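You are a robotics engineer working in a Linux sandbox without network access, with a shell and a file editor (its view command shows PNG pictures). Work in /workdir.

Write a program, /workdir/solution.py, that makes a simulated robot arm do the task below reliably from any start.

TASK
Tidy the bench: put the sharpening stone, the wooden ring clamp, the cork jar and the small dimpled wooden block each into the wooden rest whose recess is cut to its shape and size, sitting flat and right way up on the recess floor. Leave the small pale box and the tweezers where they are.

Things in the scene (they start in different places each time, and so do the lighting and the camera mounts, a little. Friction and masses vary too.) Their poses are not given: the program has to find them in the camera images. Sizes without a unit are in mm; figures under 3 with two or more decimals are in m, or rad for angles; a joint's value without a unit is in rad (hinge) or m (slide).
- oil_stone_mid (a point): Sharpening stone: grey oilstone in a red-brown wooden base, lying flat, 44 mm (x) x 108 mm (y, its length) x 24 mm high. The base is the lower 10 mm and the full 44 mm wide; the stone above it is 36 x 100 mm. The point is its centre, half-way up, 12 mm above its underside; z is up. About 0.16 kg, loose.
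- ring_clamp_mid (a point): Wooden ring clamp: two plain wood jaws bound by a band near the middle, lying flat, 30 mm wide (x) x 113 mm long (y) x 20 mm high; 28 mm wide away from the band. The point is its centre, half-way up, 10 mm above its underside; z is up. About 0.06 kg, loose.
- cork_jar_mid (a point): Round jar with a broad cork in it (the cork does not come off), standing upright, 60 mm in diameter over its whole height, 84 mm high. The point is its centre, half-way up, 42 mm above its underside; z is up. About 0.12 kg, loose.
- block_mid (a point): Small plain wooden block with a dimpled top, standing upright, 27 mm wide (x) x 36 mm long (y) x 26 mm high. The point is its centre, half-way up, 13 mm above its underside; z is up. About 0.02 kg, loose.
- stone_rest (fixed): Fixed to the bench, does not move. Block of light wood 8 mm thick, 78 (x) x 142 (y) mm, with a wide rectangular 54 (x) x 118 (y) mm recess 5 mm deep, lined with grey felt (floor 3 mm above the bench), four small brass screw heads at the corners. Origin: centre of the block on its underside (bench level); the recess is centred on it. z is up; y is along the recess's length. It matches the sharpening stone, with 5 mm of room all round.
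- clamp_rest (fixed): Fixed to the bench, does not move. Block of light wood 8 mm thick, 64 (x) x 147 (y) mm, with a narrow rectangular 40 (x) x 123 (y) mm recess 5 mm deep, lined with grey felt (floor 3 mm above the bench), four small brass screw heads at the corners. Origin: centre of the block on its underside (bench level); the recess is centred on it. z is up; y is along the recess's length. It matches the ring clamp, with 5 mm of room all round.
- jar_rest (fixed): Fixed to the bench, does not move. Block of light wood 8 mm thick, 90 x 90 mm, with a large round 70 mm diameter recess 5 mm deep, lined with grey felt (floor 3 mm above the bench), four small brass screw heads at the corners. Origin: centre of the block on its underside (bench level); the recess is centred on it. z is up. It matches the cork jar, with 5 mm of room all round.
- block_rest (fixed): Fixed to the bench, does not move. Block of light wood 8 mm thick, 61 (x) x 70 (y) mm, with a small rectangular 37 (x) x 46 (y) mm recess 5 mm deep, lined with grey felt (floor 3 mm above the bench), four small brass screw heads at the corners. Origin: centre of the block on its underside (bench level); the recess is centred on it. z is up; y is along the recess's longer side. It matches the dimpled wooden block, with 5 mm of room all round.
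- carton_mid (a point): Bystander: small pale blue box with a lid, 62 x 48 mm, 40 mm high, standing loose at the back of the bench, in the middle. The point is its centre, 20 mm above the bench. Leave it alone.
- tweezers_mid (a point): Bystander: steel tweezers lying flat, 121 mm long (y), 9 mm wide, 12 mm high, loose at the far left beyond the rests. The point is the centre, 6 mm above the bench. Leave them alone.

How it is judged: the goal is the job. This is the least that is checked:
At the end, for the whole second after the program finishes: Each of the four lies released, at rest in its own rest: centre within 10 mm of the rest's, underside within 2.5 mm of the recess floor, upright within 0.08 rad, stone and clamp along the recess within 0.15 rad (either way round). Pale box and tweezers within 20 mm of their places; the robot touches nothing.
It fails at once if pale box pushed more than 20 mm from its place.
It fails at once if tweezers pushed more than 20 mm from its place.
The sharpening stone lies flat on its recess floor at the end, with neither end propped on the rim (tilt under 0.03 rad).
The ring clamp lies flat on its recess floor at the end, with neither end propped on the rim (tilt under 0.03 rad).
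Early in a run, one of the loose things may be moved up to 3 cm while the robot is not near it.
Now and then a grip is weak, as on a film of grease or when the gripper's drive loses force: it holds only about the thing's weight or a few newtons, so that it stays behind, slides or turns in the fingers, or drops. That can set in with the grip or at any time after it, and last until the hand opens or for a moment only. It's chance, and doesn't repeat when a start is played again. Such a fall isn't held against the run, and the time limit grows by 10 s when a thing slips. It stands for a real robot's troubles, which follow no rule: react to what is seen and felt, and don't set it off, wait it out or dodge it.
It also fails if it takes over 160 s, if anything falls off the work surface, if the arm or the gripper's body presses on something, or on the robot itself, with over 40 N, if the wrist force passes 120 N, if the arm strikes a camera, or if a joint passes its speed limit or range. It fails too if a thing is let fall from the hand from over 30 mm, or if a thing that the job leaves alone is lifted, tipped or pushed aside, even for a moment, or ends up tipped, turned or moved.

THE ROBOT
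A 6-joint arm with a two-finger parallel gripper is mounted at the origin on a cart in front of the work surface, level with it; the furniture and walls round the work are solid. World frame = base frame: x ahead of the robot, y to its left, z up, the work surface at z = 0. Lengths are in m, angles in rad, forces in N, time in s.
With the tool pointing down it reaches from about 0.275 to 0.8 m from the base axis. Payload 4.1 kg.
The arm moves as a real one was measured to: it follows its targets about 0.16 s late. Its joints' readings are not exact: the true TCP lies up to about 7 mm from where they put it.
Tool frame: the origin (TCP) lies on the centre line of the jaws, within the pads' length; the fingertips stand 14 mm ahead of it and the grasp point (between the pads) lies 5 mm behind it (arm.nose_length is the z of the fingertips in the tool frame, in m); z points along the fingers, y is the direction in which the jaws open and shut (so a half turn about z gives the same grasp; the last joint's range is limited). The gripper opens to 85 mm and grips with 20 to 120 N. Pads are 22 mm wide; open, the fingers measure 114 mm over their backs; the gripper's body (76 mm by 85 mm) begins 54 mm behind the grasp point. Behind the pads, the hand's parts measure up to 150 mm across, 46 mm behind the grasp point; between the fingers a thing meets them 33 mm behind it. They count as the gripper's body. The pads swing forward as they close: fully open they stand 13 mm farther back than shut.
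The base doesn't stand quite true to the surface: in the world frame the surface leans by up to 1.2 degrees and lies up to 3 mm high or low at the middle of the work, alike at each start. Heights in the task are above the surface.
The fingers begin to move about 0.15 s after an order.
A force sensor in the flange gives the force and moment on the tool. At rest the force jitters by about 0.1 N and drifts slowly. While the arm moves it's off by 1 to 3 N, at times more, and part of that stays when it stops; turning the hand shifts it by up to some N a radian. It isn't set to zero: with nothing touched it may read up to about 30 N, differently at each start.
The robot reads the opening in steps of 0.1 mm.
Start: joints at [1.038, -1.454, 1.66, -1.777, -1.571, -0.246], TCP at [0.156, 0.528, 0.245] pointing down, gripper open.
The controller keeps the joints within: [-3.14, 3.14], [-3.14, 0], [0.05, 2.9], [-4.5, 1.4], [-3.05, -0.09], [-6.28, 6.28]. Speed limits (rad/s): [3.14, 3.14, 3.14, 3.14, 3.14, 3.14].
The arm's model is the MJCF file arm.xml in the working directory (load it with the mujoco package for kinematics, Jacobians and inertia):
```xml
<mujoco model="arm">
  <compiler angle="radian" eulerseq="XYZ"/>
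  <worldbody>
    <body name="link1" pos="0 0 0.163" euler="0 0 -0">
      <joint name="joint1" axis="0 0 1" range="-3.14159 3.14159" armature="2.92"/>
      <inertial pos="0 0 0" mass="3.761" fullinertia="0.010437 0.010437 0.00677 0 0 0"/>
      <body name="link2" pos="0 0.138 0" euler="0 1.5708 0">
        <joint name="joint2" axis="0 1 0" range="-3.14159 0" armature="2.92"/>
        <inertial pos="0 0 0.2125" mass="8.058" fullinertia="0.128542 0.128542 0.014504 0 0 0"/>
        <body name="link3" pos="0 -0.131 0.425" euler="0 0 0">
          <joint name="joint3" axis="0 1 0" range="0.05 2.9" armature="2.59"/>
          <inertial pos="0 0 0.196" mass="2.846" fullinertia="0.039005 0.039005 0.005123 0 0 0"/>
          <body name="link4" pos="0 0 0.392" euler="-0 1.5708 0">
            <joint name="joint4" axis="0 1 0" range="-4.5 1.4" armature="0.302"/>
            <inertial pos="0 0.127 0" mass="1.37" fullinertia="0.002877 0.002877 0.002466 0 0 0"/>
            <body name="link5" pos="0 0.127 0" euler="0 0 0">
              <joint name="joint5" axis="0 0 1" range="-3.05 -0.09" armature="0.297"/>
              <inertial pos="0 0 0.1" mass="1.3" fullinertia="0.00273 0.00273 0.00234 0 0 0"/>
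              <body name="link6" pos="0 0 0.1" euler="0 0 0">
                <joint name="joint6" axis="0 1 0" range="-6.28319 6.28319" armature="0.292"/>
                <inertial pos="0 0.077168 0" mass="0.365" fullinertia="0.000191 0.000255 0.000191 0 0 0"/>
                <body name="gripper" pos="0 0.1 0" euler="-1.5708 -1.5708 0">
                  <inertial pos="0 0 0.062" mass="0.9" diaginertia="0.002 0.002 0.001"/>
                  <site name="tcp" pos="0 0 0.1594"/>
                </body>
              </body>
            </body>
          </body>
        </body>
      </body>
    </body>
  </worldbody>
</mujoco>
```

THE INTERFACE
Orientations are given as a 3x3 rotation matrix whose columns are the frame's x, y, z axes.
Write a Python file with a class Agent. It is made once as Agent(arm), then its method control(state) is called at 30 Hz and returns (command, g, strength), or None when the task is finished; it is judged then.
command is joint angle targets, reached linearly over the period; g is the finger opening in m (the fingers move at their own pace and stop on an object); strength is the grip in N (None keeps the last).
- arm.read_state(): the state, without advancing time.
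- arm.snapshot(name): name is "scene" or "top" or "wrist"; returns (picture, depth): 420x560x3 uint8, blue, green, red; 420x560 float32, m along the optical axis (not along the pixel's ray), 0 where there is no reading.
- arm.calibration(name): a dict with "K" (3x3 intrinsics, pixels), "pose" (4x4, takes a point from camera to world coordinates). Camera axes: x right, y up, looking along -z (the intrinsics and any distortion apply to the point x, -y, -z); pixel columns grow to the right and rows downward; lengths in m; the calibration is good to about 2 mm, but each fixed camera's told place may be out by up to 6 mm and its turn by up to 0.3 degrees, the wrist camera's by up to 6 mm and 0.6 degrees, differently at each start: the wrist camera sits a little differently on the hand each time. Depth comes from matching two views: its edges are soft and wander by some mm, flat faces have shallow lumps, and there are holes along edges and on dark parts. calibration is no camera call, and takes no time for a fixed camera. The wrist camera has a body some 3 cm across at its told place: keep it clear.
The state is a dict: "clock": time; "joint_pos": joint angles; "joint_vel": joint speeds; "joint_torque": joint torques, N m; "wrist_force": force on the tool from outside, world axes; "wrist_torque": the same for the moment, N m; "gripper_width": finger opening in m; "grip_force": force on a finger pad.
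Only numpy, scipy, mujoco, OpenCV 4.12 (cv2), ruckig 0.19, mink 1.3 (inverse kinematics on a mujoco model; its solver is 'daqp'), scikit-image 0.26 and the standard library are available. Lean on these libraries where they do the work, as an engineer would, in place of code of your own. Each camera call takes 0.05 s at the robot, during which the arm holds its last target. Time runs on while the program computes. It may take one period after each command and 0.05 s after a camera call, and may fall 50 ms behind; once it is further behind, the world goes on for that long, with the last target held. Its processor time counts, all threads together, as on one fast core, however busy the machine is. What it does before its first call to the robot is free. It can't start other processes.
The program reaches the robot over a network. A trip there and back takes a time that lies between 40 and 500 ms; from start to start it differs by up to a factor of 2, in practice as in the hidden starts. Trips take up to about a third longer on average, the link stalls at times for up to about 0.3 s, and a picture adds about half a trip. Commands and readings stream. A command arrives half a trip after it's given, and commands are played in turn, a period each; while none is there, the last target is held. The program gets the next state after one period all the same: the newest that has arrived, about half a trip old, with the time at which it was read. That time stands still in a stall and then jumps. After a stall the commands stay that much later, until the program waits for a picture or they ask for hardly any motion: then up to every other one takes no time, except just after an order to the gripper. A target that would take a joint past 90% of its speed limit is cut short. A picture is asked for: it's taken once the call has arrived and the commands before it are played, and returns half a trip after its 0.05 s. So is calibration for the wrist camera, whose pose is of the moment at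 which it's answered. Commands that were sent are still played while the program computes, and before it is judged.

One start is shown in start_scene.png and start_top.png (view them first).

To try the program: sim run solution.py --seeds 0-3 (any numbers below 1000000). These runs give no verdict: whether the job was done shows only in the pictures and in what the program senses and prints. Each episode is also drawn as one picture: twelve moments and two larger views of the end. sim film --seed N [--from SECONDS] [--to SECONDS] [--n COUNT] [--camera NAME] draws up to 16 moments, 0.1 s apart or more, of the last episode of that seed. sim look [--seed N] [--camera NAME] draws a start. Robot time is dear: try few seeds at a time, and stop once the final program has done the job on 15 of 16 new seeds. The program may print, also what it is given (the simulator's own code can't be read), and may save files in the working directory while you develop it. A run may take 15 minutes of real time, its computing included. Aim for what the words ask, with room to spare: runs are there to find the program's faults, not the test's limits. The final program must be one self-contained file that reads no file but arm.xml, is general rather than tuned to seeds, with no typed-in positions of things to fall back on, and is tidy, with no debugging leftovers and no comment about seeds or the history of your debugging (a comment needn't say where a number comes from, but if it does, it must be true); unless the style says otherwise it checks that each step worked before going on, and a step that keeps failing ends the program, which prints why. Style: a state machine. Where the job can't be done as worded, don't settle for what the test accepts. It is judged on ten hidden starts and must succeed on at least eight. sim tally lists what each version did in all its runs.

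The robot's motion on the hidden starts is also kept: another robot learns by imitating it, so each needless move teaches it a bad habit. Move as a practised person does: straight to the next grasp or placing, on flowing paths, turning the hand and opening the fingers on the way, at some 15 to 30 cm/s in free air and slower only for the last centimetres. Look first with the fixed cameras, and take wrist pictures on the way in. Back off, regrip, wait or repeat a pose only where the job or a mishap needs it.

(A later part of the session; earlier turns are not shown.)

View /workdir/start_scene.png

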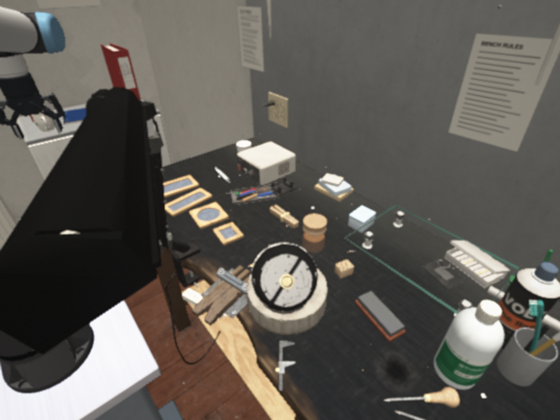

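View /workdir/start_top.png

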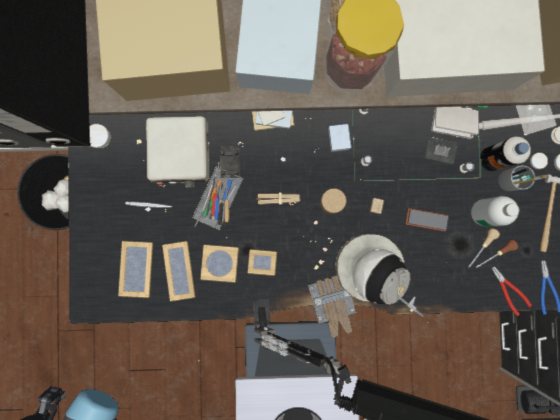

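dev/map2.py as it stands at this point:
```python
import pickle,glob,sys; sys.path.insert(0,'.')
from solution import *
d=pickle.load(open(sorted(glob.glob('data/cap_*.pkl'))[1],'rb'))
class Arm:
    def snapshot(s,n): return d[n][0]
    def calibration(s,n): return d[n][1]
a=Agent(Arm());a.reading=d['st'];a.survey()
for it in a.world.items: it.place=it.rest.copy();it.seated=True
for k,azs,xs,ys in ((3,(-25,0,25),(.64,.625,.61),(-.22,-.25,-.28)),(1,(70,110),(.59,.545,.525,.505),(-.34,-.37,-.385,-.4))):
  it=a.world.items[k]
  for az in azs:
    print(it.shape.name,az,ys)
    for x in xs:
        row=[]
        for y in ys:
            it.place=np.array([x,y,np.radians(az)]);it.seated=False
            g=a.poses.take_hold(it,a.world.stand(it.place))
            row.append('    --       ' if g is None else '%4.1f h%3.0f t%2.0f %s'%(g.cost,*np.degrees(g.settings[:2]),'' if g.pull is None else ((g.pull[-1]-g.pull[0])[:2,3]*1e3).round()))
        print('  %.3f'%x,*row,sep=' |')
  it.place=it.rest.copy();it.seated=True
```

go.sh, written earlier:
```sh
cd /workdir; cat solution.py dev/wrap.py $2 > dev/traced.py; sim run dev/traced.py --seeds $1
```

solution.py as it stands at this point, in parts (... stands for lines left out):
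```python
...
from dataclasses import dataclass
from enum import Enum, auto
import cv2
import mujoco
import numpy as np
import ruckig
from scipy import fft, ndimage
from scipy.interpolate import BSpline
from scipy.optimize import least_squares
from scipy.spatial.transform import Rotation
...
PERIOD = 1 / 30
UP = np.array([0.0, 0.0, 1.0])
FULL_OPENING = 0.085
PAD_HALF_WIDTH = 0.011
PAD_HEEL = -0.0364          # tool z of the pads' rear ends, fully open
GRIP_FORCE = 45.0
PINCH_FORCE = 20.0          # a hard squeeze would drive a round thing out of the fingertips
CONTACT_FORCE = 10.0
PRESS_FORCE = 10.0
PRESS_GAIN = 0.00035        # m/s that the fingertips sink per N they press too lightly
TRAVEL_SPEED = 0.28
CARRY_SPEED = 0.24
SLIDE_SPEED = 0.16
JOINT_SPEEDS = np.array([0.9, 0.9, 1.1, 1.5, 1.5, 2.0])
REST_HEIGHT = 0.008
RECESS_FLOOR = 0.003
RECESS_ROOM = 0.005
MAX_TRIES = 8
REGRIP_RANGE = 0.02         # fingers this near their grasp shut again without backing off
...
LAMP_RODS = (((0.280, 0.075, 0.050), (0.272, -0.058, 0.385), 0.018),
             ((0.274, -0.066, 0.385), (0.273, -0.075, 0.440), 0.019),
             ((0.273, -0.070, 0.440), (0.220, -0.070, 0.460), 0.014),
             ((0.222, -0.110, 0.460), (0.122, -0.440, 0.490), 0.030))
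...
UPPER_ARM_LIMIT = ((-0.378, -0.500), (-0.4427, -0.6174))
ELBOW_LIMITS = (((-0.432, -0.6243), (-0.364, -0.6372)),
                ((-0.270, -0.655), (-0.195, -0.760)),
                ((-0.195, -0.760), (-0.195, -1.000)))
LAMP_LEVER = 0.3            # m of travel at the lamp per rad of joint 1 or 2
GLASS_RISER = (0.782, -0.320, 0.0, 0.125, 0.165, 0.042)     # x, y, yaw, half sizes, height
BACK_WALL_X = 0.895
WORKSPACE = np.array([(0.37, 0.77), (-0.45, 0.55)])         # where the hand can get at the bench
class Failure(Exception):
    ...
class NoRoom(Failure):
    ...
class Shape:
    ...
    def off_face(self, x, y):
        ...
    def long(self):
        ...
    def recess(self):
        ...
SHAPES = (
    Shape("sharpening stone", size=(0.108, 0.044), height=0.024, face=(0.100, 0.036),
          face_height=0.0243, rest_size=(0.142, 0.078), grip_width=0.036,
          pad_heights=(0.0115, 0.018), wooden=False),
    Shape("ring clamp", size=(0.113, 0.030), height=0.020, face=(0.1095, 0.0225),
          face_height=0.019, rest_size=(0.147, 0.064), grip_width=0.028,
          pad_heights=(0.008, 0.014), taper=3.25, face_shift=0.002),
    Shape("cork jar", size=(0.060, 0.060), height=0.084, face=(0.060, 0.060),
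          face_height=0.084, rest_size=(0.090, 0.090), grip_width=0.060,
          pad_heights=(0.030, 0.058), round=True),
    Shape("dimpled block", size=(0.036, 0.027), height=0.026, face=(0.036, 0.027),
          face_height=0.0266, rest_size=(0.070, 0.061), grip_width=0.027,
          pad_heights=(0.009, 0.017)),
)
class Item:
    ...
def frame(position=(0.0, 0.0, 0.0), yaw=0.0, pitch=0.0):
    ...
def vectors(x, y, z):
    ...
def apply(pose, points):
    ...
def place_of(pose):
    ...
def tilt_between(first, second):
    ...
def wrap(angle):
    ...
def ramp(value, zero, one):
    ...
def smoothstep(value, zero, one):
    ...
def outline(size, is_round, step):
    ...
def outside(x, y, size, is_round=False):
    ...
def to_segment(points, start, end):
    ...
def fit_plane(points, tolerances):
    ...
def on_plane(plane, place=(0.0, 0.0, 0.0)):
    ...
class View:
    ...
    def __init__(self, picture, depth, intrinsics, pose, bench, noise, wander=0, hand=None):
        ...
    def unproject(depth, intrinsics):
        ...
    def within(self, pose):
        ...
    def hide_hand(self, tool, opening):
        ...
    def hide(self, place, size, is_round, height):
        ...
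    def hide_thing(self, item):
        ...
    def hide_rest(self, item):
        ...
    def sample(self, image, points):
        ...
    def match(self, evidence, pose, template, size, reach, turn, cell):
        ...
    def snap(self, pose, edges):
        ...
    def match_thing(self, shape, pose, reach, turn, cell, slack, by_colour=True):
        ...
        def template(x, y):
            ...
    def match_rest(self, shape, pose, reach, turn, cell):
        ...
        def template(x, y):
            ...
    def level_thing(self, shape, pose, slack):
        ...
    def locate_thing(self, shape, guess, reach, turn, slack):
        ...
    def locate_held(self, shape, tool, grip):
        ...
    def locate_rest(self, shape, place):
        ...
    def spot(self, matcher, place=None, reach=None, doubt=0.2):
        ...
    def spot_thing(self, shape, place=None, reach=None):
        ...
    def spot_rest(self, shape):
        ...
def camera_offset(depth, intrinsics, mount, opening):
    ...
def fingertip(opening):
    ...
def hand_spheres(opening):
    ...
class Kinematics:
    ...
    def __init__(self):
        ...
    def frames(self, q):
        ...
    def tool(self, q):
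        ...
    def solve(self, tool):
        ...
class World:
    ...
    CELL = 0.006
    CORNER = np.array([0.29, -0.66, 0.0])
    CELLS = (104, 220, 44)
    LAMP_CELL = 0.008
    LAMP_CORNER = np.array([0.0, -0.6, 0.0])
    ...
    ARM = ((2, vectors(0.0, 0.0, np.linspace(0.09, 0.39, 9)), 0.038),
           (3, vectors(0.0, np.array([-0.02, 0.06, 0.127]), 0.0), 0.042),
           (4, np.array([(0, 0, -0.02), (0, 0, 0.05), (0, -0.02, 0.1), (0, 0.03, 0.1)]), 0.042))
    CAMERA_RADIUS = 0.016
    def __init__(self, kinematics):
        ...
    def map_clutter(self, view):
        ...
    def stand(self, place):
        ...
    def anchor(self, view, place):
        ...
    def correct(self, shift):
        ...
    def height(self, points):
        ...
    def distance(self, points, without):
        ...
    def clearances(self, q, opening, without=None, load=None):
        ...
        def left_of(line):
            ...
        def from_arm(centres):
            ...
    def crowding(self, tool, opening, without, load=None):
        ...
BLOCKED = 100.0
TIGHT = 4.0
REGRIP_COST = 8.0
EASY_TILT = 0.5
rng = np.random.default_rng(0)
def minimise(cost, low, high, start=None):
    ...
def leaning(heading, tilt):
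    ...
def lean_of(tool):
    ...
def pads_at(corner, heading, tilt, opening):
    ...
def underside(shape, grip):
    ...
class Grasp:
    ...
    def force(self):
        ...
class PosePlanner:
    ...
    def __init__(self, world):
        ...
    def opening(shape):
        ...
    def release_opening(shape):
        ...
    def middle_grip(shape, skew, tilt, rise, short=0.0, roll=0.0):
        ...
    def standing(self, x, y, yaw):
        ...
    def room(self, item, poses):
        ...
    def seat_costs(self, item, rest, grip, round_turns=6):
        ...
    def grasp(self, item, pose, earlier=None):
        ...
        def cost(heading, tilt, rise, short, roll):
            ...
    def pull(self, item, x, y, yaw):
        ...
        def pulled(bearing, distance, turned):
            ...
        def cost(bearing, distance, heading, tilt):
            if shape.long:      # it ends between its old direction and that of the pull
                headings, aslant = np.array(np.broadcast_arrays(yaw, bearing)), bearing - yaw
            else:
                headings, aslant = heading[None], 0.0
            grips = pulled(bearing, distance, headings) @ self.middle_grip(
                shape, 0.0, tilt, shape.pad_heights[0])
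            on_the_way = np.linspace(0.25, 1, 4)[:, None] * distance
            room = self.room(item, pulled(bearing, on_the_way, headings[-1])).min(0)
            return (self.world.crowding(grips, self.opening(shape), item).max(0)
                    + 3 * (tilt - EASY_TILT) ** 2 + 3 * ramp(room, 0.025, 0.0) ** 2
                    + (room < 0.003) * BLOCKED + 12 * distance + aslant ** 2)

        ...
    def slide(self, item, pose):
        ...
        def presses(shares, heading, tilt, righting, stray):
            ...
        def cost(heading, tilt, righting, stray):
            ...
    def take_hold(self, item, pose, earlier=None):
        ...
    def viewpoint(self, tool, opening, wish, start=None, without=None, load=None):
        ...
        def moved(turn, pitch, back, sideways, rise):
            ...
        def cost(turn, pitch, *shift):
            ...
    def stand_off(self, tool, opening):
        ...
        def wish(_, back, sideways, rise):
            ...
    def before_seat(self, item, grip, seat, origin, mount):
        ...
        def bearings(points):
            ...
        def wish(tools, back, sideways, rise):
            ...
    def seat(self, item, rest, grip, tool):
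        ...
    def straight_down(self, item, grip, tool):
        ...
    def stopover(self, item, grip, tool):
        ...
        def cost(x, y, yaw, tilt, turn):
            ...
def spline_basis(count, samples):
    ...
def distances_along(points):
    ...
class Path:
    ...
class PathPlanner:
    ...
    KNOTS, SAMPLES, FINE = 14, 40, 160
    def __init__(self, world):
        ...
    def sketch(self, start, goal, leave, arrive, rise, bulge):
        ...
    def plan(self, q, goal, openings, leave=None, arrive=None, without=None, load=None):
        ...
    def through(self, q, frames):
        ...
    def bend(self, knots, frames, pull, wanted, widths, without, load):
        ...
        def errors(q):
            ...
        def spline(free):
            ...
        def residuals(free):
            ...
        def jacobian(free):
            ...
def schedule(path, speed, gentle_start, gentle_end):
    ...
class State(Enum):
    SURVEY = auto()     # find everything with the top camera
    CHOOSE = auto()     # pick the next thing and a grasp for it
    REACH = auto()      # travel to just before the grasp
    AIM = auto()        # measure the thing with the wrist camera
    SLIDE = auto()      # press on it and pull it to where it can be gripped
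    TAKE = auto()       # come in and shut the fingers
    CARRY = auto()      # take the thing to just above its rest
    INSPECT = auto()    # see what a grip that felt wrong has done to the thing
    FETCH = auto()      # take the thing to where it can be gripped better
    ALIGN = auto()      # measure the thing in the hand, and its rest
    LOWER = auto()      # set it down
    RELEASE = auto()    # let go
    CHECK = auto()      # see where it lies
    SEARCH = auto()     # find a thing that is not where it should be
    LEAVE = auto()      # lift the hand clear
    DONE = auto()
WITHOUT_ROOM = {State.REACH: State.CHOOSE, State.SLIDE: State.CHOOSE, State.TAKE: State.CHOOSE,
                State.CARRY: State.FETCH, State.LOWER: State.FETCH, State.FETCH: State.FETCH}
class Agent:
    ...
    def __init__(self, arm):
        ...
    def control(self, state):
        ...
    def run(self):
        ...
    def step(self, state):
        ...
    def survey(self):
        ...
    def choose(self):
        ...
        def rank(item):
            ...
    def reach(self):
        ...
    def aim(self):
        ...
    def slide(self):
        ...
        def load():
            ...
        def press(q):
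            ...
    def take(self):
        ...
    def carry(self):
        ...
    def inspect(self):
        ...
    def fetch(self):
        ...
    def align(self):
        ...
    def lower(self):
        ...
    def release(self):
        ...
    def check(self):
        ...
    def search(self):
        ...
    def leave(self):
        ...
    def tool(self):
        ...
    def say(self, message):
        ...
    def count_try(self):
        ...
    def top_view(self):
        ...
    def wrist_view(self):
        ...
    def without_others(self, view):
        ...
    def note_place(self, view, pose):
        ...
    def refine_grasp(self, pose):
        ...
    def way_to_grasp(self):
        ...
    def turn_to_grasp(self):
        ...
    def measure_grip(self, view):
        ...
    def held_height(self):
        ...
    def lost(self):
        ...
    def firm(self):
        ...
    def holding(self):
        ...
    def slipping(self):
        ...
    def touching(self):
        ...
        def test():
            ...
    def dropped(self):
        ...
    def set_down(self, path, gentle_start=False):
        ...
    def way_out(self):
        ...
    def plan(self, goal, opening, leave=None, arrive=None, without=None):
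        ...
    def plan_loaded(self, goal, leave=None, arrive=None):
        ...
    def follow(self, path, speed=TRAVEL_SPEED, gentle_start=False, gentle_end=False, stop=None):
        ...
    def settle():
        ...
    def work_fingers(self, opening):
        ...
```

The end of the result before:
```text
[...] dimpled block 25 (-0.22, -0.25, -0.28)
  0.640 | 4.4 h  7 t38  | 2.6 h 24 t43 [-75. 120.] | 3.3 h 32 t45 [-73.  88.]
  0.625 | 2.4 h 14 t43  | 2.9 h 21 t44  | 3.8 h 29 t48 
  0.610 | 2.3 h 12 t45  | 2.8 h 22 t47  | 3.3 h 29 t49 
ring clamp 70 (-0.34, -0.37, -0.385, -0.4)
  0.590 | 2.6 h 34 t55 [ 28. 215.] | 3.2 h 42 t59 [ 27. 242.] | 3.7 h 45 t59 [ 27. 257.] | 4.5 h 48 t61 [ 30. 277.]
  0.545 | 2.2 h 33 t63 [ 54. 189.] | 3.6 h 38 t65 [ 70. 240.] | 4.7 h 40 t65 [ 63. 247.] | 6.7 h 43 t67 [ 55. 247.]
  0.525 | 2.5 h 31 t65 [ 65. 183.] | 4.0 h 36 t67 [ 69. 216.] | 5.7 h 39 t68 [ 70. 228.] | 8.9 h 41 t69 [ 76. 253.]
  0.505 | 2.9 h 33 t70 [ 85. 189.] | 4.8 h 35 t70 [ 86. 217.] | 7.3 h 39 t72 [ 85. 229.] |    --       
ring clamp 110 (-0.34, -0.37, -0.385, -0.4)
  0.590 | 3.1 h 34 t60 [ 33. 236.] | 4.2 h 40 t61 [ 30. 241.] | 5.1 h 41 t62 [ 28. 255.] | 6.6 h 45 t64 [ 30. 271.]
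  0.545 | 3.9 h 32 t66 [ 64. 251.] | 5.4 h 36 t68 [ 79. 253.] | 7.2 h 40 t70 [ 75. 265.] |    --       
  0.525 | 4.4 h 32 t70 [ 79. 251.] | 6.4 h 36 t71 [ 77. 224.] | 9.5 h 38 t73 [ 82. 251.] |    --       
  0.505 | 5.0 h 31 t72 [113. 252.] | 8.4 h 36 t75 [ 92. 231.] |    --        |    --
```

```bash
cd /workdir && export OMP_NUM_THREADS=1 OPENBLAS_NUM_THREADS=1; sed -i 's/on_the_way = np.linspace(0.25, 1, 4)\[:, None\] \* distance/on_the_way = np.linspace(0.025, distance, 4)/' solution.py; python dev/map2.py | head -17; bash dev/go.sh 111 > data/o.txt; grep -v -e ' d ' data/o.txt | cut -c1-150
```

```text
dimpled block -25 (-0.22, -0.25, -0.28)
  0.640 | 5.2 h  3 t37  | 2.5 h 23 t42 [-54.  32.] | 3.0 h 30 t44 [-55.  67.]
  0.625 | 4.3 h  8 t40  | 0.7 h 23 t46 [-40.  34.] | 1.0 h 32 t49 [-32.  36.]
  0.610 | 3.9 h  7 t44  | 5.3 h 34 t53  | 5.2 h 33 t52 
dimpled block 0 (-0.22, -0.25, -0.28)
  0.640 | 3.9 h  4 t37  | 2.6 h 24 t43 [-35.  36.] | 3.2 h 28 t43 [-57.  78.]
  0.625 | 2.5 h 10 t41  | 3.5 h 18 t44  | 4.9 h 25 t45 
  0.610 | 2.2 h 10 t44  | 3.3 h 16 t45  | 4.5 h 25 t47 
dimpled block 25 (-0.22, -0.25, -0.28)
  0.640 | 4.4 h  7 t39  | 2.5 h 23 t42 [-57.  26.] | 3.0 h 30 t44 [-58.  42.]
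  0.625 | 2.5 h 16 t43  | 2.9 h 21 t45  | 3.8 h 29 t48 
  0.610 | 2.3 h 14 t45  | 2.7 h 21 t47  | 3.2 h 28 t49 
ring clamp 70 (-0.34, -0.37, -0.385, -0.4)
  0.590 | 2.6 h 33 t54 [ 28. 213.] | 3.1 h 40 t56 [ 28. 243.] | 3.7 h 44 t59 [ 27. 255.] | 4.5 h 47 t61 [ 30. 277.]
  0.545 | 2.2 h 33 t63 [ 55. 193.] | 3.6 h 37 t64 [ 63. 233.] | 4.7 h 40 t65 [ 58. 241.] | 6.6 h 44 t67 [ 67. 266.]
  0.525 | 2.5 h 32 t66 [ 66. 186.] | 4.0 h 36 t67 [ 75. 219.] | 5.8 h 39 t69 [ 70. 232.] | 8.6 h 41 t69 [ 82. 262.]
  0.505 | 2.8 h 32 t69 [ 81. 190.] | 4.9 h 35 t70 [ 80. 213.] | 7.3 h 38 t71 [ 91. 244.] |    --       
seed 111: ran (57.46 s, 2.95 s of it while the program computed)
  peaks (forces smoothed over 0.04 s; joint_speed as a share of its limit): {'wrist_N': 12.06, 'joint_speed': 0.52}
  printed:
    data/r26588924
       0.0 reach sharp -> [0.6322 0.0401 0.1066] az 90 tilt 26 w 0.0854
       4.5 take sharp -> [0.6357 0.0205 0.0297] az 90 tilt 30 w 0.0620 cost 0.3 [ 1.5682  0.5154  0.0128 -0.0005  0.    ]
       6.2 carry sharp -> [0.4596 0.276  0.0589] az 1 tilt 26 w 0.0345
       8.8 set_down sharp -> [0.4357 0.298  0.0339] az 1 tilt 30 w 0.0345
      10.6 s  the sharpening stone is in its rest
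      10.6 reach ring  -> [ 0.6288 -0.0636  0.0877] az 103 tilt 48 w 0.0620
      13.5 take ring  -> [ 0.6383 -0.0996  0.0277] az 105 tilt 48 w 0.0540 cost 1.3 [ 1.8405  0.8349  0.0103 -0.0005  0.    ]
      15.2 carry ring  -> [0.3998 0.3973 0.0574] az -166 tilt 51 w 0.0268
      18.9 set_down ring  -> [0.4316 0.4108 0.0334] az -173 tilt 48 w 0.0266
      20.9 s  the ring clamp is in its rest
      20.9 reach dimpl -> [ 0.6647 -0.2367  0.1068] az 21 tilt 41 w 0.0480
      24.9 slide dimpl -> [ 0.6376 -0.2543  0.0435] az 24 tilt 44 w 0.0620
      27.8 slide dimpl -> [ 0.582  -0.2261  0.0427] az 24 tilt 57 w 0.0000
      28.6 reach dimpl -> [ 0.6155 -0.22    0.0886] az 13 tilt 48 w -0.0000
      30.4 take dimpl -> [ 0.5808 -0.2263  0.0285] az 10 tilt 50 w 0.0620 cost 2.9 [0.183  0.8812 0.0121 0.0008 0.    ]
      32.3 carry dimpl -> [0.4318 0.1149 0.0589] az 100 tilt 49 w 0.0261
      35.3 set_down dimpl -> [0.4292 0.085  0.0331] az 106 tilt 51 w 0.0261
      37.2 s  the dimpled block is in its rest
      37.2 reach cork  -> [ 0.5771 -0.326   0.1098] az 40 tilt 73 w 0.0450
      40.7 take cork  -> [ 0.5423 -0.3699  0.0694] az 46 tilt 79 w 0.0850 cost 16.6 [ 0.7981  1.3801  0.0529  0.017  -0.494 ]
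      42.7 set_down cork  -> [ 0.5298 -0.3134  0.0697] az 39 tilt 79 w 0.0612
      45.1 reach cork  -> [ 0.5574 -0.2933  0.1089] az 36 tilt 77 w 0.0780
      46.7 take cork  -> [ 0.5209 -0.3183  0.0689] az 36 tilt 78 w 0.0850 cost 3.4 [0.6246 1.3533 0.058  0.0078 0.    ]
      48.6 carry cork  -> [0.5572 0.2535 0.0989] az 54 tilt 66 w 0.0564
      52.5 set_down cork  -> [0.4575 0.1876 0.076 ] az 53 tilt 77 w 0.0562
      54.8 s  the cork jar is in its rest
      54.8 leave cork  -> [0.484  0.2226 0.1158] az 53 tilt 77 w 0.0780
      55.8 s  all four things are in their rests
seed 111 drawn, picture: /workdir/pics/film_47_111.png
1 run
```

```bash
cd /workdir && awk 'length>100{print FILENAME":"FNR": "length}' solution.py | wc -l; wc -l solution.py; sed -n '/^class Agent/,$p' solution.py
```

```bash
cd /workdir && awk 'length>100{print FNR": "$0}' solution.py; sed -n '/^BLOCKED/,/def pull/p' solution.py; python - <<'E'
import pickle,glob,sys,numpy as np
for D in ['data/r26588924','data/r26330642','data/r23959637','data/r23837904','data/r22236291']:
    L=pickle.load(open(D+'/log.pkl','rb'));i=[k for k,l in enumerate(L) if l[0]=='slide+']
    if i:
        j=i[0];f0=L[j-5][1]['wrist_force'];n=[k for k in range(j,len(L)) if L[k][0]=='slide'][0];m=[k for k in range(n,len(L)) if L[k][0]!='slide'][0]
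        print(D,'wait %.2f'%((n-j)/30),np.round([l[1]['wrist_force'][2]-f0[2] for l in L[j:m+5:5]],0))
E
```

```text
17
1619 solution.py
class Agent:
    """Each state is a method that yields once per command and returns the next state."""

    def __init__(self, arm):
        self.arm = arm
        self.kinematics = Kinematics()
        self.world = World(self.kinematics)
        self.poses = PosePlanner(self.world)
        self.paths = PathPlanner(self.world)
        self.reading = None
        self.q = self.opening = self.lookout = None
        self.top_intrinsics = self.top_pose = self.wrist_intrinsics = self.mount = None
        self.seen_from = None   # the tool's frame at the last wrist picture
        self.item = None        # the thing being tidied
        self.grasp = None       # how it is to be gripped
        self.grip = None        # the tool's frame in the thing's, while it is held
        self.target = None      # the tool frame at which it is to be let go
        self.machine = self.run()

    def control(self, state):
        self.reading = state
        if next(self.machine, State.DONE) is State.DONE:
            return None
        return self.q, self.opening, self.grasp.force

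    def run(self):
        state = State.SURVEY
        try:
            while state is not State.DONE:
                state = yield from self.step(state)
        except Failure as failure:
            self.say(f"stopped in {state.name}: {failure}")

    def step(self, state):
        try:
            outcome = getattr(self, state.name.lower())()
            return outcome if isinstance(outcome, State) else (yield from outcome)
        except NoRoom as trouble:
            if state not in WITHOUT_ROOM:
                raise
            self.say(trouble)
            self.count_try()
            return WITHOUT_ROOM[state]

    # ---- states

    def survey(self):
        self.q, self.opening = self.reading["joint_pos"].copy(), FULL_OPENING
        self.lookout = self.tool
        calibration = self.arm.calibration("top")
        self.top_intrinsics, self.top_pose = calibration["K"], calibration["pose"]
        view = self.top_view()
        self.world.bench = view.bench
        for shape in SHAPES:
            (place, score), (rest, rest_score) = view.spot_thing(shape), view.spot_rest(shape)
            if min(score, rest_score) < 0.5:
                raise Failure(f"the top camera does not show the {shape.name} and its rest")
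            self.world.items.append(Item(shape, place, rest))
            view.hide_thing(self.world.items[-1])
            view.hide_rest(self.world.items[-1])
        self.world.map_clutter(view)

        calibration = self.arm.calibration("wrist")
        self.wrist_intrinsics = calibration["K"]
        told = np.linalg.solve(self.tool, calibration["pose"])
        self.mount = frame(camera_offset(self.arm.snapshot("wrist")[1], self.wrist_intrinsics, told,
                                         self.reading["gripper_width"])) @ told
        self.world.camera = told[:3, 3]
        return State.CHOOSE

    def choose(self):
        """Work from the rests' side outwards; the tall jar waits while its neighbours are open."""
        waiting = [item for item in self.world.items if not item.seated]
        if not waiting:
            return State.LEAVE

        def rank(item):
            in_the_way = item.shape.round and any(
                other is not item and not other.shape.long
                and np.linalg.norm((other.rest - item.rest)[:2]) < 0.18 for other in waiting)
            return item is not self.item, in_the_way, -item.place[1]

        for item in sorted(waiting, key=rank) * 3:      # the search is random, so it may miss
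            self.grasp = self.poses.take_hold(item, self.world.stand(item.place))
            if self.grasp is not None:
                self.item = item
                self.count_try()
                return State.REACH
        raise Failure("cannot reach the " + " or the ".join(item.shape.name for item in waiting))

    def reach(self):
        opening = self.poses.opening(self.item.shape)
        goal = self.poses.stand_off(self.grasp.tool, opening)
        yield from self.follow(self.plan(goal, opening, leave=self.way_out()))
        yield from self.settle()
        return State.AIM

    def aim(self):
        item, view = self.item, self.wrist_view()
        self.world.anchor(view, item.place)
        pose = view.locate_thing(item.shape, on_plane(view.bench, item.place), 0.055, np.pi / 2, 0.01)
        if pose is None:
            self.say(f"the {item.shape.name} is not where it was")
            return State.SEARCH
        self.note_place(view, pose)
        if item.seated or not self.refine_grasp(pose) or self.turn_to_grasp() > 0.7:
            return State.CHOOSE
        return State.TAKE if self.grasp.pull is None else State.SLIDE

    def slide(self):
        item, grasp = self.item, self.grasp
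        path = self.plan(grasp.tool, 0.0, arrive=UP * 0.014, without=item)
        unloaded = self.reading["wrist_force"].copy()
        if not (yield from self.follow(path, gentle_end=True, stop=self.touching())):
            self.say(f"touched something on the way to the {item.shape.name}")
            return State.SEARCH
        path, depth = self.paths.through(self.q, grasp.pull), 0.0

        def load():
            return self.reading["wrist_force"] - unloaded

        def press(q):
            nonlocal depth
            depth = min(depth + PRESS_GAIN * (PRESS_FORCE - load()[2]) * PERIOD, 0.008)
            self.q = q + wrap(self.kinematics.solve(frame(-UP * depth) @ self.kinematics.tool(q)) - q)

        while load()[2] < PRESS_FORCE / 2:
            if depth >= 0.008:
                self.say(f"the fingertips do not meet the {item.shape.name}")
                return State.SEARCH
            press(path.joints[0])
            yield
        for _ in self.follow(path, SLIDE_SPEED,
                             stop=lambda: np.hypot(*load()[:2]) > 2 * PRESS_FORCE):
            press(self.q)
            yield
        item.place[:2] += (self.tool - grasp.tool)[:2, 3]
        return State.CHOOSE

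    def take(self):
        item, grasp = self.item, self.grasp
        way_in = (UP * (not item.shape.round) - grasp.tool[:3, 2]) * 0.014
        path = self.plan(grasp.tool, self.opening, without=item,
                         arrive=way_in if self.way_to_grasp() > REGRIP_RANGE else None)
        if not (yield from self.follow(path, gentle_end=True, stop=self.touching())):
            self.say(f"touched something on the way to the {item.shape.name}")
            return State.SEARCH
        yield from self.work_fingers(0.0)
        if self.lost():
            self.say(f"the fingers shut without the {item.shape.name}")
            return State.SEARCH
        if not self.firm():
            self.say(f"the grip on the {item.shape.name} is weak")
            return State.RELEASE
        if not item.shape.round:    # the pads have turned it square to themselves
            lengthwise = self.reading["gripper_width"] > np.mean(item.shape.size)
            askew = wrap(2 * lean_of(self.grip) + np.pi * lengthwise) / 2
            self.grip = frame(yaw=-askew) @ self.grip
        return State.FETCH if grasp.pinch else State.CARRY

    def carry(self):
        item = self.item
        seat = self.poses.seat(item, self.world.stand(item.rest), self.grip, self.tool)
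        if seat is None:
            return State.FETCH
        goal = self.poses.before_seat(item, self.grip, seat, self.tool[:3, 3], self.mount)
        path = self.plan_loaded(goal, leave=UP * max(0.03 - self.held_height(), 0.005))
        arrived = yield from self.follow(path, CARRY_SPEED, gentle_start=True, stop=self.slipping())
        yield from self.settle()
        return State.ALIGN if arrived else State.INSPECT

    def inspect(self):
        item, before = self.item, self.grip
        self.count_try()
        seen = self.measure_grip(self.wrist_view())
        if self.lost():
            return self.dropped()
        if not seen:
            return State.FETCH
        if self.firm() and (self.grip - before)[2, 3] < item.shape.height / 5:
            return State.CARRY
        self.say(f"the {item.shape.name} is slipping")
        self.target = self.poses.straight_down(item, self.grip, self.tool)
        return State.FETCH if self.target is None else State.LOWER

    def fetch(self):
        self.target = self.poses.stopover(self.item, self.grip, self.tool)
        lift = min(0.06 * np.linalg.norm((self.target - self.tool)[:3, 3]), 0.02)
        path = self.plan_loaded(self.target, UP * max(lift - self.held_height(), 0.002),
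                                UP * max(lift, 0.002))
        return (yield from self.set_down(path, gentle_start=True))

    def align(self):
        item, view = self.item, self.wrist_view()
        if self.lost():
            return self.dropped()
        self.world.anchor(view, item.rest)
        rest = view.locate_rest(item.shape, item.rest)
        if not self.measure_grip(view) or rest is None:
            self.say(f"cannot make out the {item.shape.name} over its rest")
            return State.FETCH
        shift = rest[:2, 3] - item.rest[:2]
        self.top_pose = frame((*shift, 0.0)) @ self.top_pose
        self.world.correct(shift)
        item.rest = place_of(rest)
        self.target = self.poses.seat(item, rest, self.grip, self.tool)
        return State.FETCH if self.target is None else State.LOWER

    def lower(self):
        drop = np.clip(0.6 * (self.tool - self.target)[2, 3], 0.002, 0.018)
        return (yield from self.set_down(self.plan_loaded(self.target, arrive=UP * drop)))

    def release(self):
        self.item.place = place_of(self.tool @ np.linalg.inv(self.grip))
        self.opening = min(max(self.poses.release_opening(self.item.shape),
                               self.reading["gripper_width"] + 0.014), FULL_OPENING)
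        yield
        others = [item for item in self.world.items if not item.seated and item is not self.item]
        if others:
            view = self.top_view()
            for item in others:
                place, score = view.spot_thing(item.shape, item.place, 0.04)
                if score > 0.6:
                    item.place = place
        yield from self.work_fingers(self.opening)
        return State.CHECK

    def check(self):
        item, view = self.item, self.wrist_view()
        pose = view.locate_thing(item.shape, on_plane(view.bench, item.place), 0.03, 0.8, 0.012)
        if pose is None:
            self.say(f"the {item.shape.name} is not where it was let go")
            return State.SEARCH
        self.note_place(view, pose)
        if (not item.seated and self.refine_grasp(pose) and self.grasp.pull is None
                and self.way_to_grasp() < REGRIP_RANGE and self.turn_to_grasp() < 0.25):
            self.count_try()
            return State.TAKE
        return State.CHOOSE

    def search(self):
        item = self.item
        yield from self.work_fingers(max(self.opening, self.poses.opening(item.shape)))
        view = self.wrist_view()
        pose = view.locate_thing(item.shape, on_plane(view.bench, item.place), 0.09, np.pi / 2, 0.01)
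        if pose is not None:
            self.note_place(view, pose)
            return State.CHOOSE
        place, score = self.without_others(self.top_view()).spot_thing(item.shape)
        if score < 0.65:
            yield from self.follow(self.plan(self.lookout, self.opening, self.way_out(), without=item))
            place, score = self.without_others(self.top_view()).spot_thing(item.shape)
        if score < 0.5:
            raise Failure(f"the {item.shape.name} is nowhere to be seen the right way up")
        item.place = place
        return State.CHOOSE

    def leave(self):
        goal = self.poses.stand_off(self.tool, self.opening)
        yield from self.follow(self.plan(goal, self.opening, leave=self.way_out()))
        self.say("all four things are in their rests")
        return State.DONE

    # ---- what the states share

    @property
    def tool(self):
        return self.kinematics.tool(self.q)

    def say(self, message):
        print(f"{self.reading['clock']:6.1f} s  {message}")

    def count_try(self):
        self.item.tries += 1
        if self.item.tries > MAX_TRIES:
            raise Failure(f"the {self.item.shape.name} is not in its rest after {MAX_TRIES} tries")

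    def top_view(self):
        return View(*self.arm.snapshot("top"), self.top_intrinsics, self.top_pose,
                    self.world.bench, noise=0.0035, wander=3)

    def wrist_view(self):
        picture, depth = self.arm.snapshot("wrist")
        self.reading = self.arm.read_state()
        self.seen_from = self.kinematics.tool(
            self.reading["joint_pos"] - 0.1 * self.reading["joint_vel"])
        view = View(picture, depth, self.wrist_intrinsics, self.seen_from @ self.mount,
                    self.world.bench, noise=0.001,
                    hand=(self.seen_from, self.reading["gripper_width"]))
        return self.without_others(view)

    def without_others(self, view):
        for other in self.world.items:
            if other is not self.item:
                view.hide_thing(other)
        return view

    def note_place(self, view, pose):
        """Record where the thing lies, and whether that is flat on the floor of its recess."""
        item = self.item
        item.place = place_of(pose)
        if np.linalg.norm((item.place - item.rest)[:2]) < 0.03:
            rest = on_plane(view.bench, item.rest)
            offset = np.linalg.solve(rest, pose)[:3, 3]
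            item.seated = bool(abs(offset[:2]).max() < RECESS_ROOM + 0.002
                               and abs(offset[2] - RECESS_FLOOR) < 0.002
                               and tilt_between(rest, pose) < (0.025 if item.shape.long else 0.06))
            self.say(f"the {item.shape.name} is {'in' if item.seated else 'not yet in'} its rest")

    def refine_grasp(self, pose):
        """Fit the grasp to the thing's measured frame. Returns whether there is one."""
        pose = frame(pose[:3, 3], self.item.place[2])
        self.grasp = self.poses.take_hold(self.item, pose, self.grasp)
        if self.grasp is not None:
            self.grip = np.linalg.solve(pose, self.grasp.tool)
        return self.grasp is not None

    def way_to_grasp(self):
        return np.linalg.norm((self.grasp.tool - self.tool)[:3, 3])

    def turn_to_grasp(self):
        return Rotation.from_matrix(self.tool[:3, :3].T @ self.grasp.tool[:3, :3]).magnitude()

    def measure_grip(self, view):
        """Update how the thing sits in the hand. Returns whether it was seen there."""
        shape = self.item.shape
        pose = view.locate_held(shape, self.seen_from, self.grip)
        if pose is None:
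            return False
        held = np.linalg.solve(self.seen_from, pose)
        if not shape.long:      # the pads hide its sides, but they also centre it
            held[1, 3] = -held[1, 2] * np.linalg.inv(held)[2, 3]
        self.grip = np.linalg.inv(held)
        return True

    def held_height(self):
        return self.world.height(apply(self.tool, underside(self.item.shape, self.grip))).min()

    def lost(self):
        return self.reading["gripper_width"] < 0.65 * self.item.shape.grip_width

    def firm(self):
        return self.reading["grip_force"] > self.grasp.force / 2

    def holding(self):
        """Whether the thing is still in the hand; if so, its place is noted."""
        if not self.lost():
            tool = self.kinematics.tool(self.reading["joint_pos"])
            self.item.place = place_of(tool @ np.linalg.inv(self.grip))
        return not self.lost()

    def slipping(self):
        """A test of whether the grip has weakened or shifted since now."""
        width = self.reading["gripper_width"]
        return lambda: not (self.holding() and self.firm()
                            and abs(self.reading["gripper_width"] - width) < 0.005)

    def touching(self):
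        """A test of whether the hand has met something since now."""
        before = self.reading["wrist_force"].copy()

        def test():
            x, y, z = self.reading["wrist_force"] - before
            return np.linalg.norm((x, y, max(z, 0.0))) > CONTACT_FORCE

        return test

    def dropped(self):
        self.say(f"the {self.item.shape.name} slipped out of the fingers")
        return State.SEARCH

    def set_down(self, path, gentle_start=False):
        touching = self.touching()
        yield from self.follow(path, CARRY_SPEED, gentle_start, gentle_end=True,
                               stop=lambda: not self.holding() or touching())
        if self.lost():
            return self.dropped()
        return State.RELEASE if self.held_height() < 0.02 else State.INSPECT

    def way_out(self):
        """The first stretch of a move that takes the open fingers off a thing."""
        tool = self.tool
        return (UP - tool[:3, 2]) * 0.018 if self.world.height(tool[:3, 3]) < 0.09 else None

    def plan(self, goal, opening, leave=None, arrive=None, without=None):
        path = self.paths.plan(self.q, goal, (self.opening, opening), leave, arrive, without)
        if path is None:
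            raise NoRoom("there is no clear path")
        return path

    def plan_loaded(self, goal, leave=None, arrive=None):
        shape, width = self.item.shape, self.reading["gripper_width"]
        path = self.paths.plan(self.q, goal, (width, width), leave, arrive, self.item,
                               underside(shape, self.grip))
        if path is None:
            raise NoRoom(f"there is no clear path for the {shape.name}")
        path.openings[:] = 0.0
        return path

    def follow(self, path, speed=TRAVEL_SPEED, gentle_start=False, gentle_end=False, stop=None):
        """Run along a path, braking once stop() holds. Returns whether the end was reached."""
        times = schedule(path, speed, gentle_start, gentle_end)
        course = np.c_[path.joints, path.openings].T
        generator = ruckig.Ruckig(1, PERIOD)
        wish, progress = ruckig.InputParameter(1), ruckig.OutputParameter(1)
        wish.target_position = [times[-1]]
        wish.max_velocity, wish.max_acceleration, wish.max_jerk = [1.0], [3.5], [20.0]
        result, braking = ruckig.Result.Working, False
        while result == ruckig.Result.Working:
            if not braking and stop is not None and stop():
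                braking = True
                wish.control_interface = ruckig.ControlInterface.Velocity
                wish.max_acceleration, wish.max_jerk = [8.0], [100.0]
            result = generator.update(wish, progress)
            progress.pass_to_input(wish)
            now = np.array([np.interp(progress.new_position[0], times, row) for row in course])
            self.q, self.opening = now[:6], now[6]
            yield
        return not braking

    @staticmethod
    def settle():
        """Let the lagging arm catch up, so that a picture's pose is known."""
        for _ in range(4):
            yield

    def work_fingers(self, opening):
        """Order an opening and wait until the fingers have it, or press on something."""
        self.opening = opening
        start = self.reading["clock"]
        while self.reading["clock"] < start + 2.0:
            width, clock = self.reading["gripper_width"], self.reading["clock"]
            if abs(width - opening) < 0.003:
                return
            yield
            if (opening < width and self.reading["clock"] > clock and self.reading["grip_force"] > 2.0
                    and abs(self.reading["gripper_width"] - width) < 0.0003):
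                return
```

```text
329:             fits.append((merits.max(), yaw, np.unravel_index(merits.argmax(), merits.shape), kernel))
331:         score = float(np.sum(ortho[row:row + len(kernel), column:column + len(kernel)] * kernel.real))
523:         self.links[:, :3, :3] = Rotation.from_quat(model.body_quat[1:], scalar_first=True).as_matrix()
637:             ndimage.map_coordinates(self.clutter, (level - self.clutter_corner[:, None]) / self.CELL,
676:         parts += [(frames[6], self.camera[None], [self.CAMERA_RADIUS]), (frames[6], hand, hand_radii)]
761:     return frame(corner) @ leaning(heading, tilt) @ frame((PAD_HALF_WIDTH, 0.0, -fingertip(opening)))
878:         (bearing, distance, *_), least = minimise(cost, (0.3, 0.03, 0.0, 0.4), (3.6, 0.28, 1.6, 1.2))
940:             return ((back - near) / 0.03) ** 2 + (sideways / 0.015) ** 2 + ((rise - high) / 0.015) ** 2
960:             seen = (abs(right) < 0.68) & (up < 0.5) & (up > tips) & (beside | (up > thing[:, 1].max()))
1035:         """Tool frames from start to goal, straight along leave at first and along arrive at last."""
1057:         frames[:, :3, :3] = (frames[:, :3, :3] @ Rotation.from_rotvec(np.outer(share, lean)).as_matrix()
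1069:             (rise, bulge) for rise in (0.0, 0.025, 0.05, 0.09) for bulge in (0, -0.15, 0.15, -0.3, 0.3)]
1282:         pose = view.locate_thing(item.shape, on_plane(view.bench, item.place), 0.055, np.pi / 2, 0.01)
1306:             self.q = q + wrap(self.kinematics.solve(frame(-UP * depth) @ self.kinematics.tool(q)) - q)
1426:         pose = view.locate_thing(item.shape, on_plane(view.bench, item.place), 0.09, np.pi / 2, 0.01)
1432:             yield from self.follow(self.plan(self.lookout, self.opening, self.way_out(), without=item))
1617:             if (opening < width and self.reading["clock"] > clock and self.reading["grip_force"] > 2.0
BLOCKED = 100.0
TIGHT = 4.0
REGRIP_COST = 8.0
EASY_TILT = 0.5

rng = np.random.default_rng(0)


def minimise(cost, low, high, start=None):
    """The best parameters in a box and their cost, by sampling ever closer round the best ones.

    The search goes on longer while the cost is high, as tight poses lie in narrow valleys.
    """
    low, high = np.array(low), np.array(high)
    if start is None:
        samples, rounds = rng.uniform(low, high, (300, len(low))), 7
    else:
        samples, rounds = rng.normal(start, 0.04 * (high - low), (100, len(low))), 5
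        samples[0] = start
    best, costs = np.empty((0, len(low))), np.empty(0)
    for done in range(1, 25):
        samples = samples.clip(low, high)
        best, costs = np.vstack([best, samples]), np.r_[costs, cost(*samples.T)]
        order = costs.argsort()[:16]
        best, costs = best[order], costs[order]
        if done >= rounds and (costs[0] < TIGHT or np.ptp(costs) < 0.01 * costs[0]):
            break
        first, second = best[rng.integers(16, size=(2, 70))]
        samples = (best[rng.integers(6, size=70)] + 0.9 * (first - second)
                   + rng.normal(0, 0.04 / done * (high - low), first.shape))
    if start is not None and costs[0] >= BLOCKED:
        return minimise(cost, low, high)
    return best[0], costs[0]


def leaning(heading, tilt):
    """The hand leaning from the vertical towards a heading, jaws level and camera on top."""
    return frame(yaw=heading, pitch=tilt) @ frame(pitch=np.pi)


def lean_of(tool):
    """The heading towards which a hand with its camera on top leans.

    It wraps at -y, the one side to which the hand never leans, so that turns do not add up.
    """
    return np.arctan2(-tool[..., 1, 1], -tool[..., 0, 1]) + np.pi / 2


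def pads_at(corner, heading, tilt, opening):
    """The leaning tool frame whose pads have their lowest edge centred on a point."""
    return frame(corner) @ leaning(heading, tilt) @ frame((PAD_HALF_WIDTH, 0.0, -fingertip(opening)))


def underside(shape, grip):
    """Points round the underside of a held thing, in the tool frame."""
    return apply(np.linalg.inv(grip), outline(shape.size, shape.round, 0.02)[0])


@dataclass
class Grasp:
    """A way to take hold of a thing: a grip, or a press with the shut fingers and a pull."""
    tool: np.ndarray
    settings: np.ndarray
    cost: float
    pinch: bool = False         # too slight a grip to carry the thing far
    pull: np.ndarray = None     # the tool frames that the pull passes through

    @property
    def force(self):
        return PINCH_FORCE if self.pinch else GRIP_FORCE


class PosePlanner:
    """Chooses where the hand grips, looks from and sets down."""

    def __init__(self, world):
        self.world = world

    @staticmethod
    def opening(shape):
        return min((shape.grip_width if shape.long else shape.size[0]) + 0.026, FULL_OPENING)

    @staticmethod
    def release_opening(shape):
        return min(shape.size[1] + 0.018, FULL_OPENING)

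    @staticmethod
    def middle_grip(shape, skew, tilt, rise, short=0.0, roll=0.0):
        """Tool frames in the thing's frame that grip it near its middle, leaning towards skew.

        Two things stretch the reach: stopping short of the middle, and a roll about the fingers,
        which swings the camera away from the wrist so that the hand can lean further.
        """
        back = short + 0.008 * np.cos(2 * tilt) - 0.006 * shape.round
        corner = vectors(back * np.cos(skew), back * np.sin(skew), rise + 0.012 * abs(roll))
        return pads_at(corner, skew, tilt, shape.grip_width) @ frame(yaw=roll)

    def standing(self, x, y, yaw):
        """Upright frames at the bench's height."""
        return frame(vectors(x, y, vectors(x, y, 1.0) @ self.world.bench), yaw)

    def room(self, item, poses):
        """How far a thing at each of some frames is from everything else on the bench."""
        border = np.vstack([outline(item.shape.size, item.shape.round, 0.02)[0], np.zeros(3)])
        return self.world.distance(apply(poses, border + UP * 0.004), item).min(-1)

    def seat_costs(self, item, rest, grip, round_turns=6):
        """Tool frames (turns, ...) that seat a thing gripped at grip, and their costs."""
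        turns = np.linspace(0, 2 * np.pi, round_turns if item.shape.round else 2, endpoint=False)
        turned = rest @ frame(UP * RECESS_FLOOR, turns)
        tools = turned.reshape(-1, *(1,) * (grip.ndim - 2), 4, 4) @ grip
        return tools, self.world.crowding(tools, self.release_opening(item.shape), item)

    def grasp(self, item, pose, earlier=None):
        """The best grasp of a thing at a frame, refining an earlier one if given; or None."""
        shape = item.shape
        rest = self.world.stand(item.rest)
        low_rise, high_rise = shape.pad_heights
        sides, limit = (2, 0.2) if shape.long else (4, 0.6)

        def cost(heading, tilt, rise, short, roll):
            skew = heading - yaw
            askew = 0.0 if shape.round else wrap(sides * skew) / sides
            grip = self.middle_grip(shape, skew, tilt, rise, short, roll)
            seat = self.seat_costs(
                item, rest, self.middle_grip(shape, skew - askew, tilt, rise, short))[1].min(0)
            return (self.world.crowding(pose @ grip, self.opening(shape), item)
                    + np.minimum(seat, REGRIP_COST) + 3 * (tilt - EASY_TILT) ** 2
                    + 2 * (askew / limit) ** 2 + (abs(askew) > limit) * BLOCKED
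                    + 0.3 * (1 - np.cos(heading - 0.8)) + 18 * abs(roll)
                    + (short / 0.012) ** 2 + 10 * ramp(short, 0.018, 0.03) ** 2
                    + (ramp(rise, high_rise, low_rise) if shape.round
                       else ramp(rise, low_rise, high_rise)) ** 2)

        yaw = place_of(pose)[2]
        if shape.round:
            low, high = (-0.8, 0.3, low_rise, 0.0, -0.53), (3.6, 1.52, high_rise, 0.03, 0.0)
        else:
            low, high = (-0.8, 0.3, low_rise, -0.008, 0.0), (3.6, 1.35, high_rise, 0.008, 0.0)
        settings, least = minimise(cost, low, high, None if earlier is None else earlier.settings)
        if least >= BLOCKED:
            return None
        heading, tilt, rise, short, roll = settings
        tool = pose @ self.middle_grip(shape, heading - yaw, tilt, rise, short, roll)
        return Grasp(tool, settings, least, pinch=short > 0.018 or abs(roll) > 0.2)

    def pull(self, item, x, y, yaw):
data/r26588924 wait 1.40 [-1. -1. -0. -0. -0. -0.  0.  0.  3.  7.  9. 11. 10. 10. 11.]
data/r26330642 wait 0.67 [-1. -1. -1.  0.  5. 11. 14. 11. 10.  9.  7.  7.  7.  7.  8.  8.  8.]
data/r23959637 wait 1.10 [-1.  0. -0.  0.  0. -0.  2.  6.  9. 10. 12. 12. 11. 11. 10. 10. 10. 12.]
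data/r23837904 wait 0.83 [ 0. -0. -0. -0.  1.  6. 11. 13. 11. 12. 11. 10. 11. 11. 10. 11. 12. 12.]
data/r22236291 wait 0.57 [-0. -0.  0.  3.  9. 13. 11. 11.  7.  7.  6.  6.  7.  8.  7.  7.  7.  7.]
```

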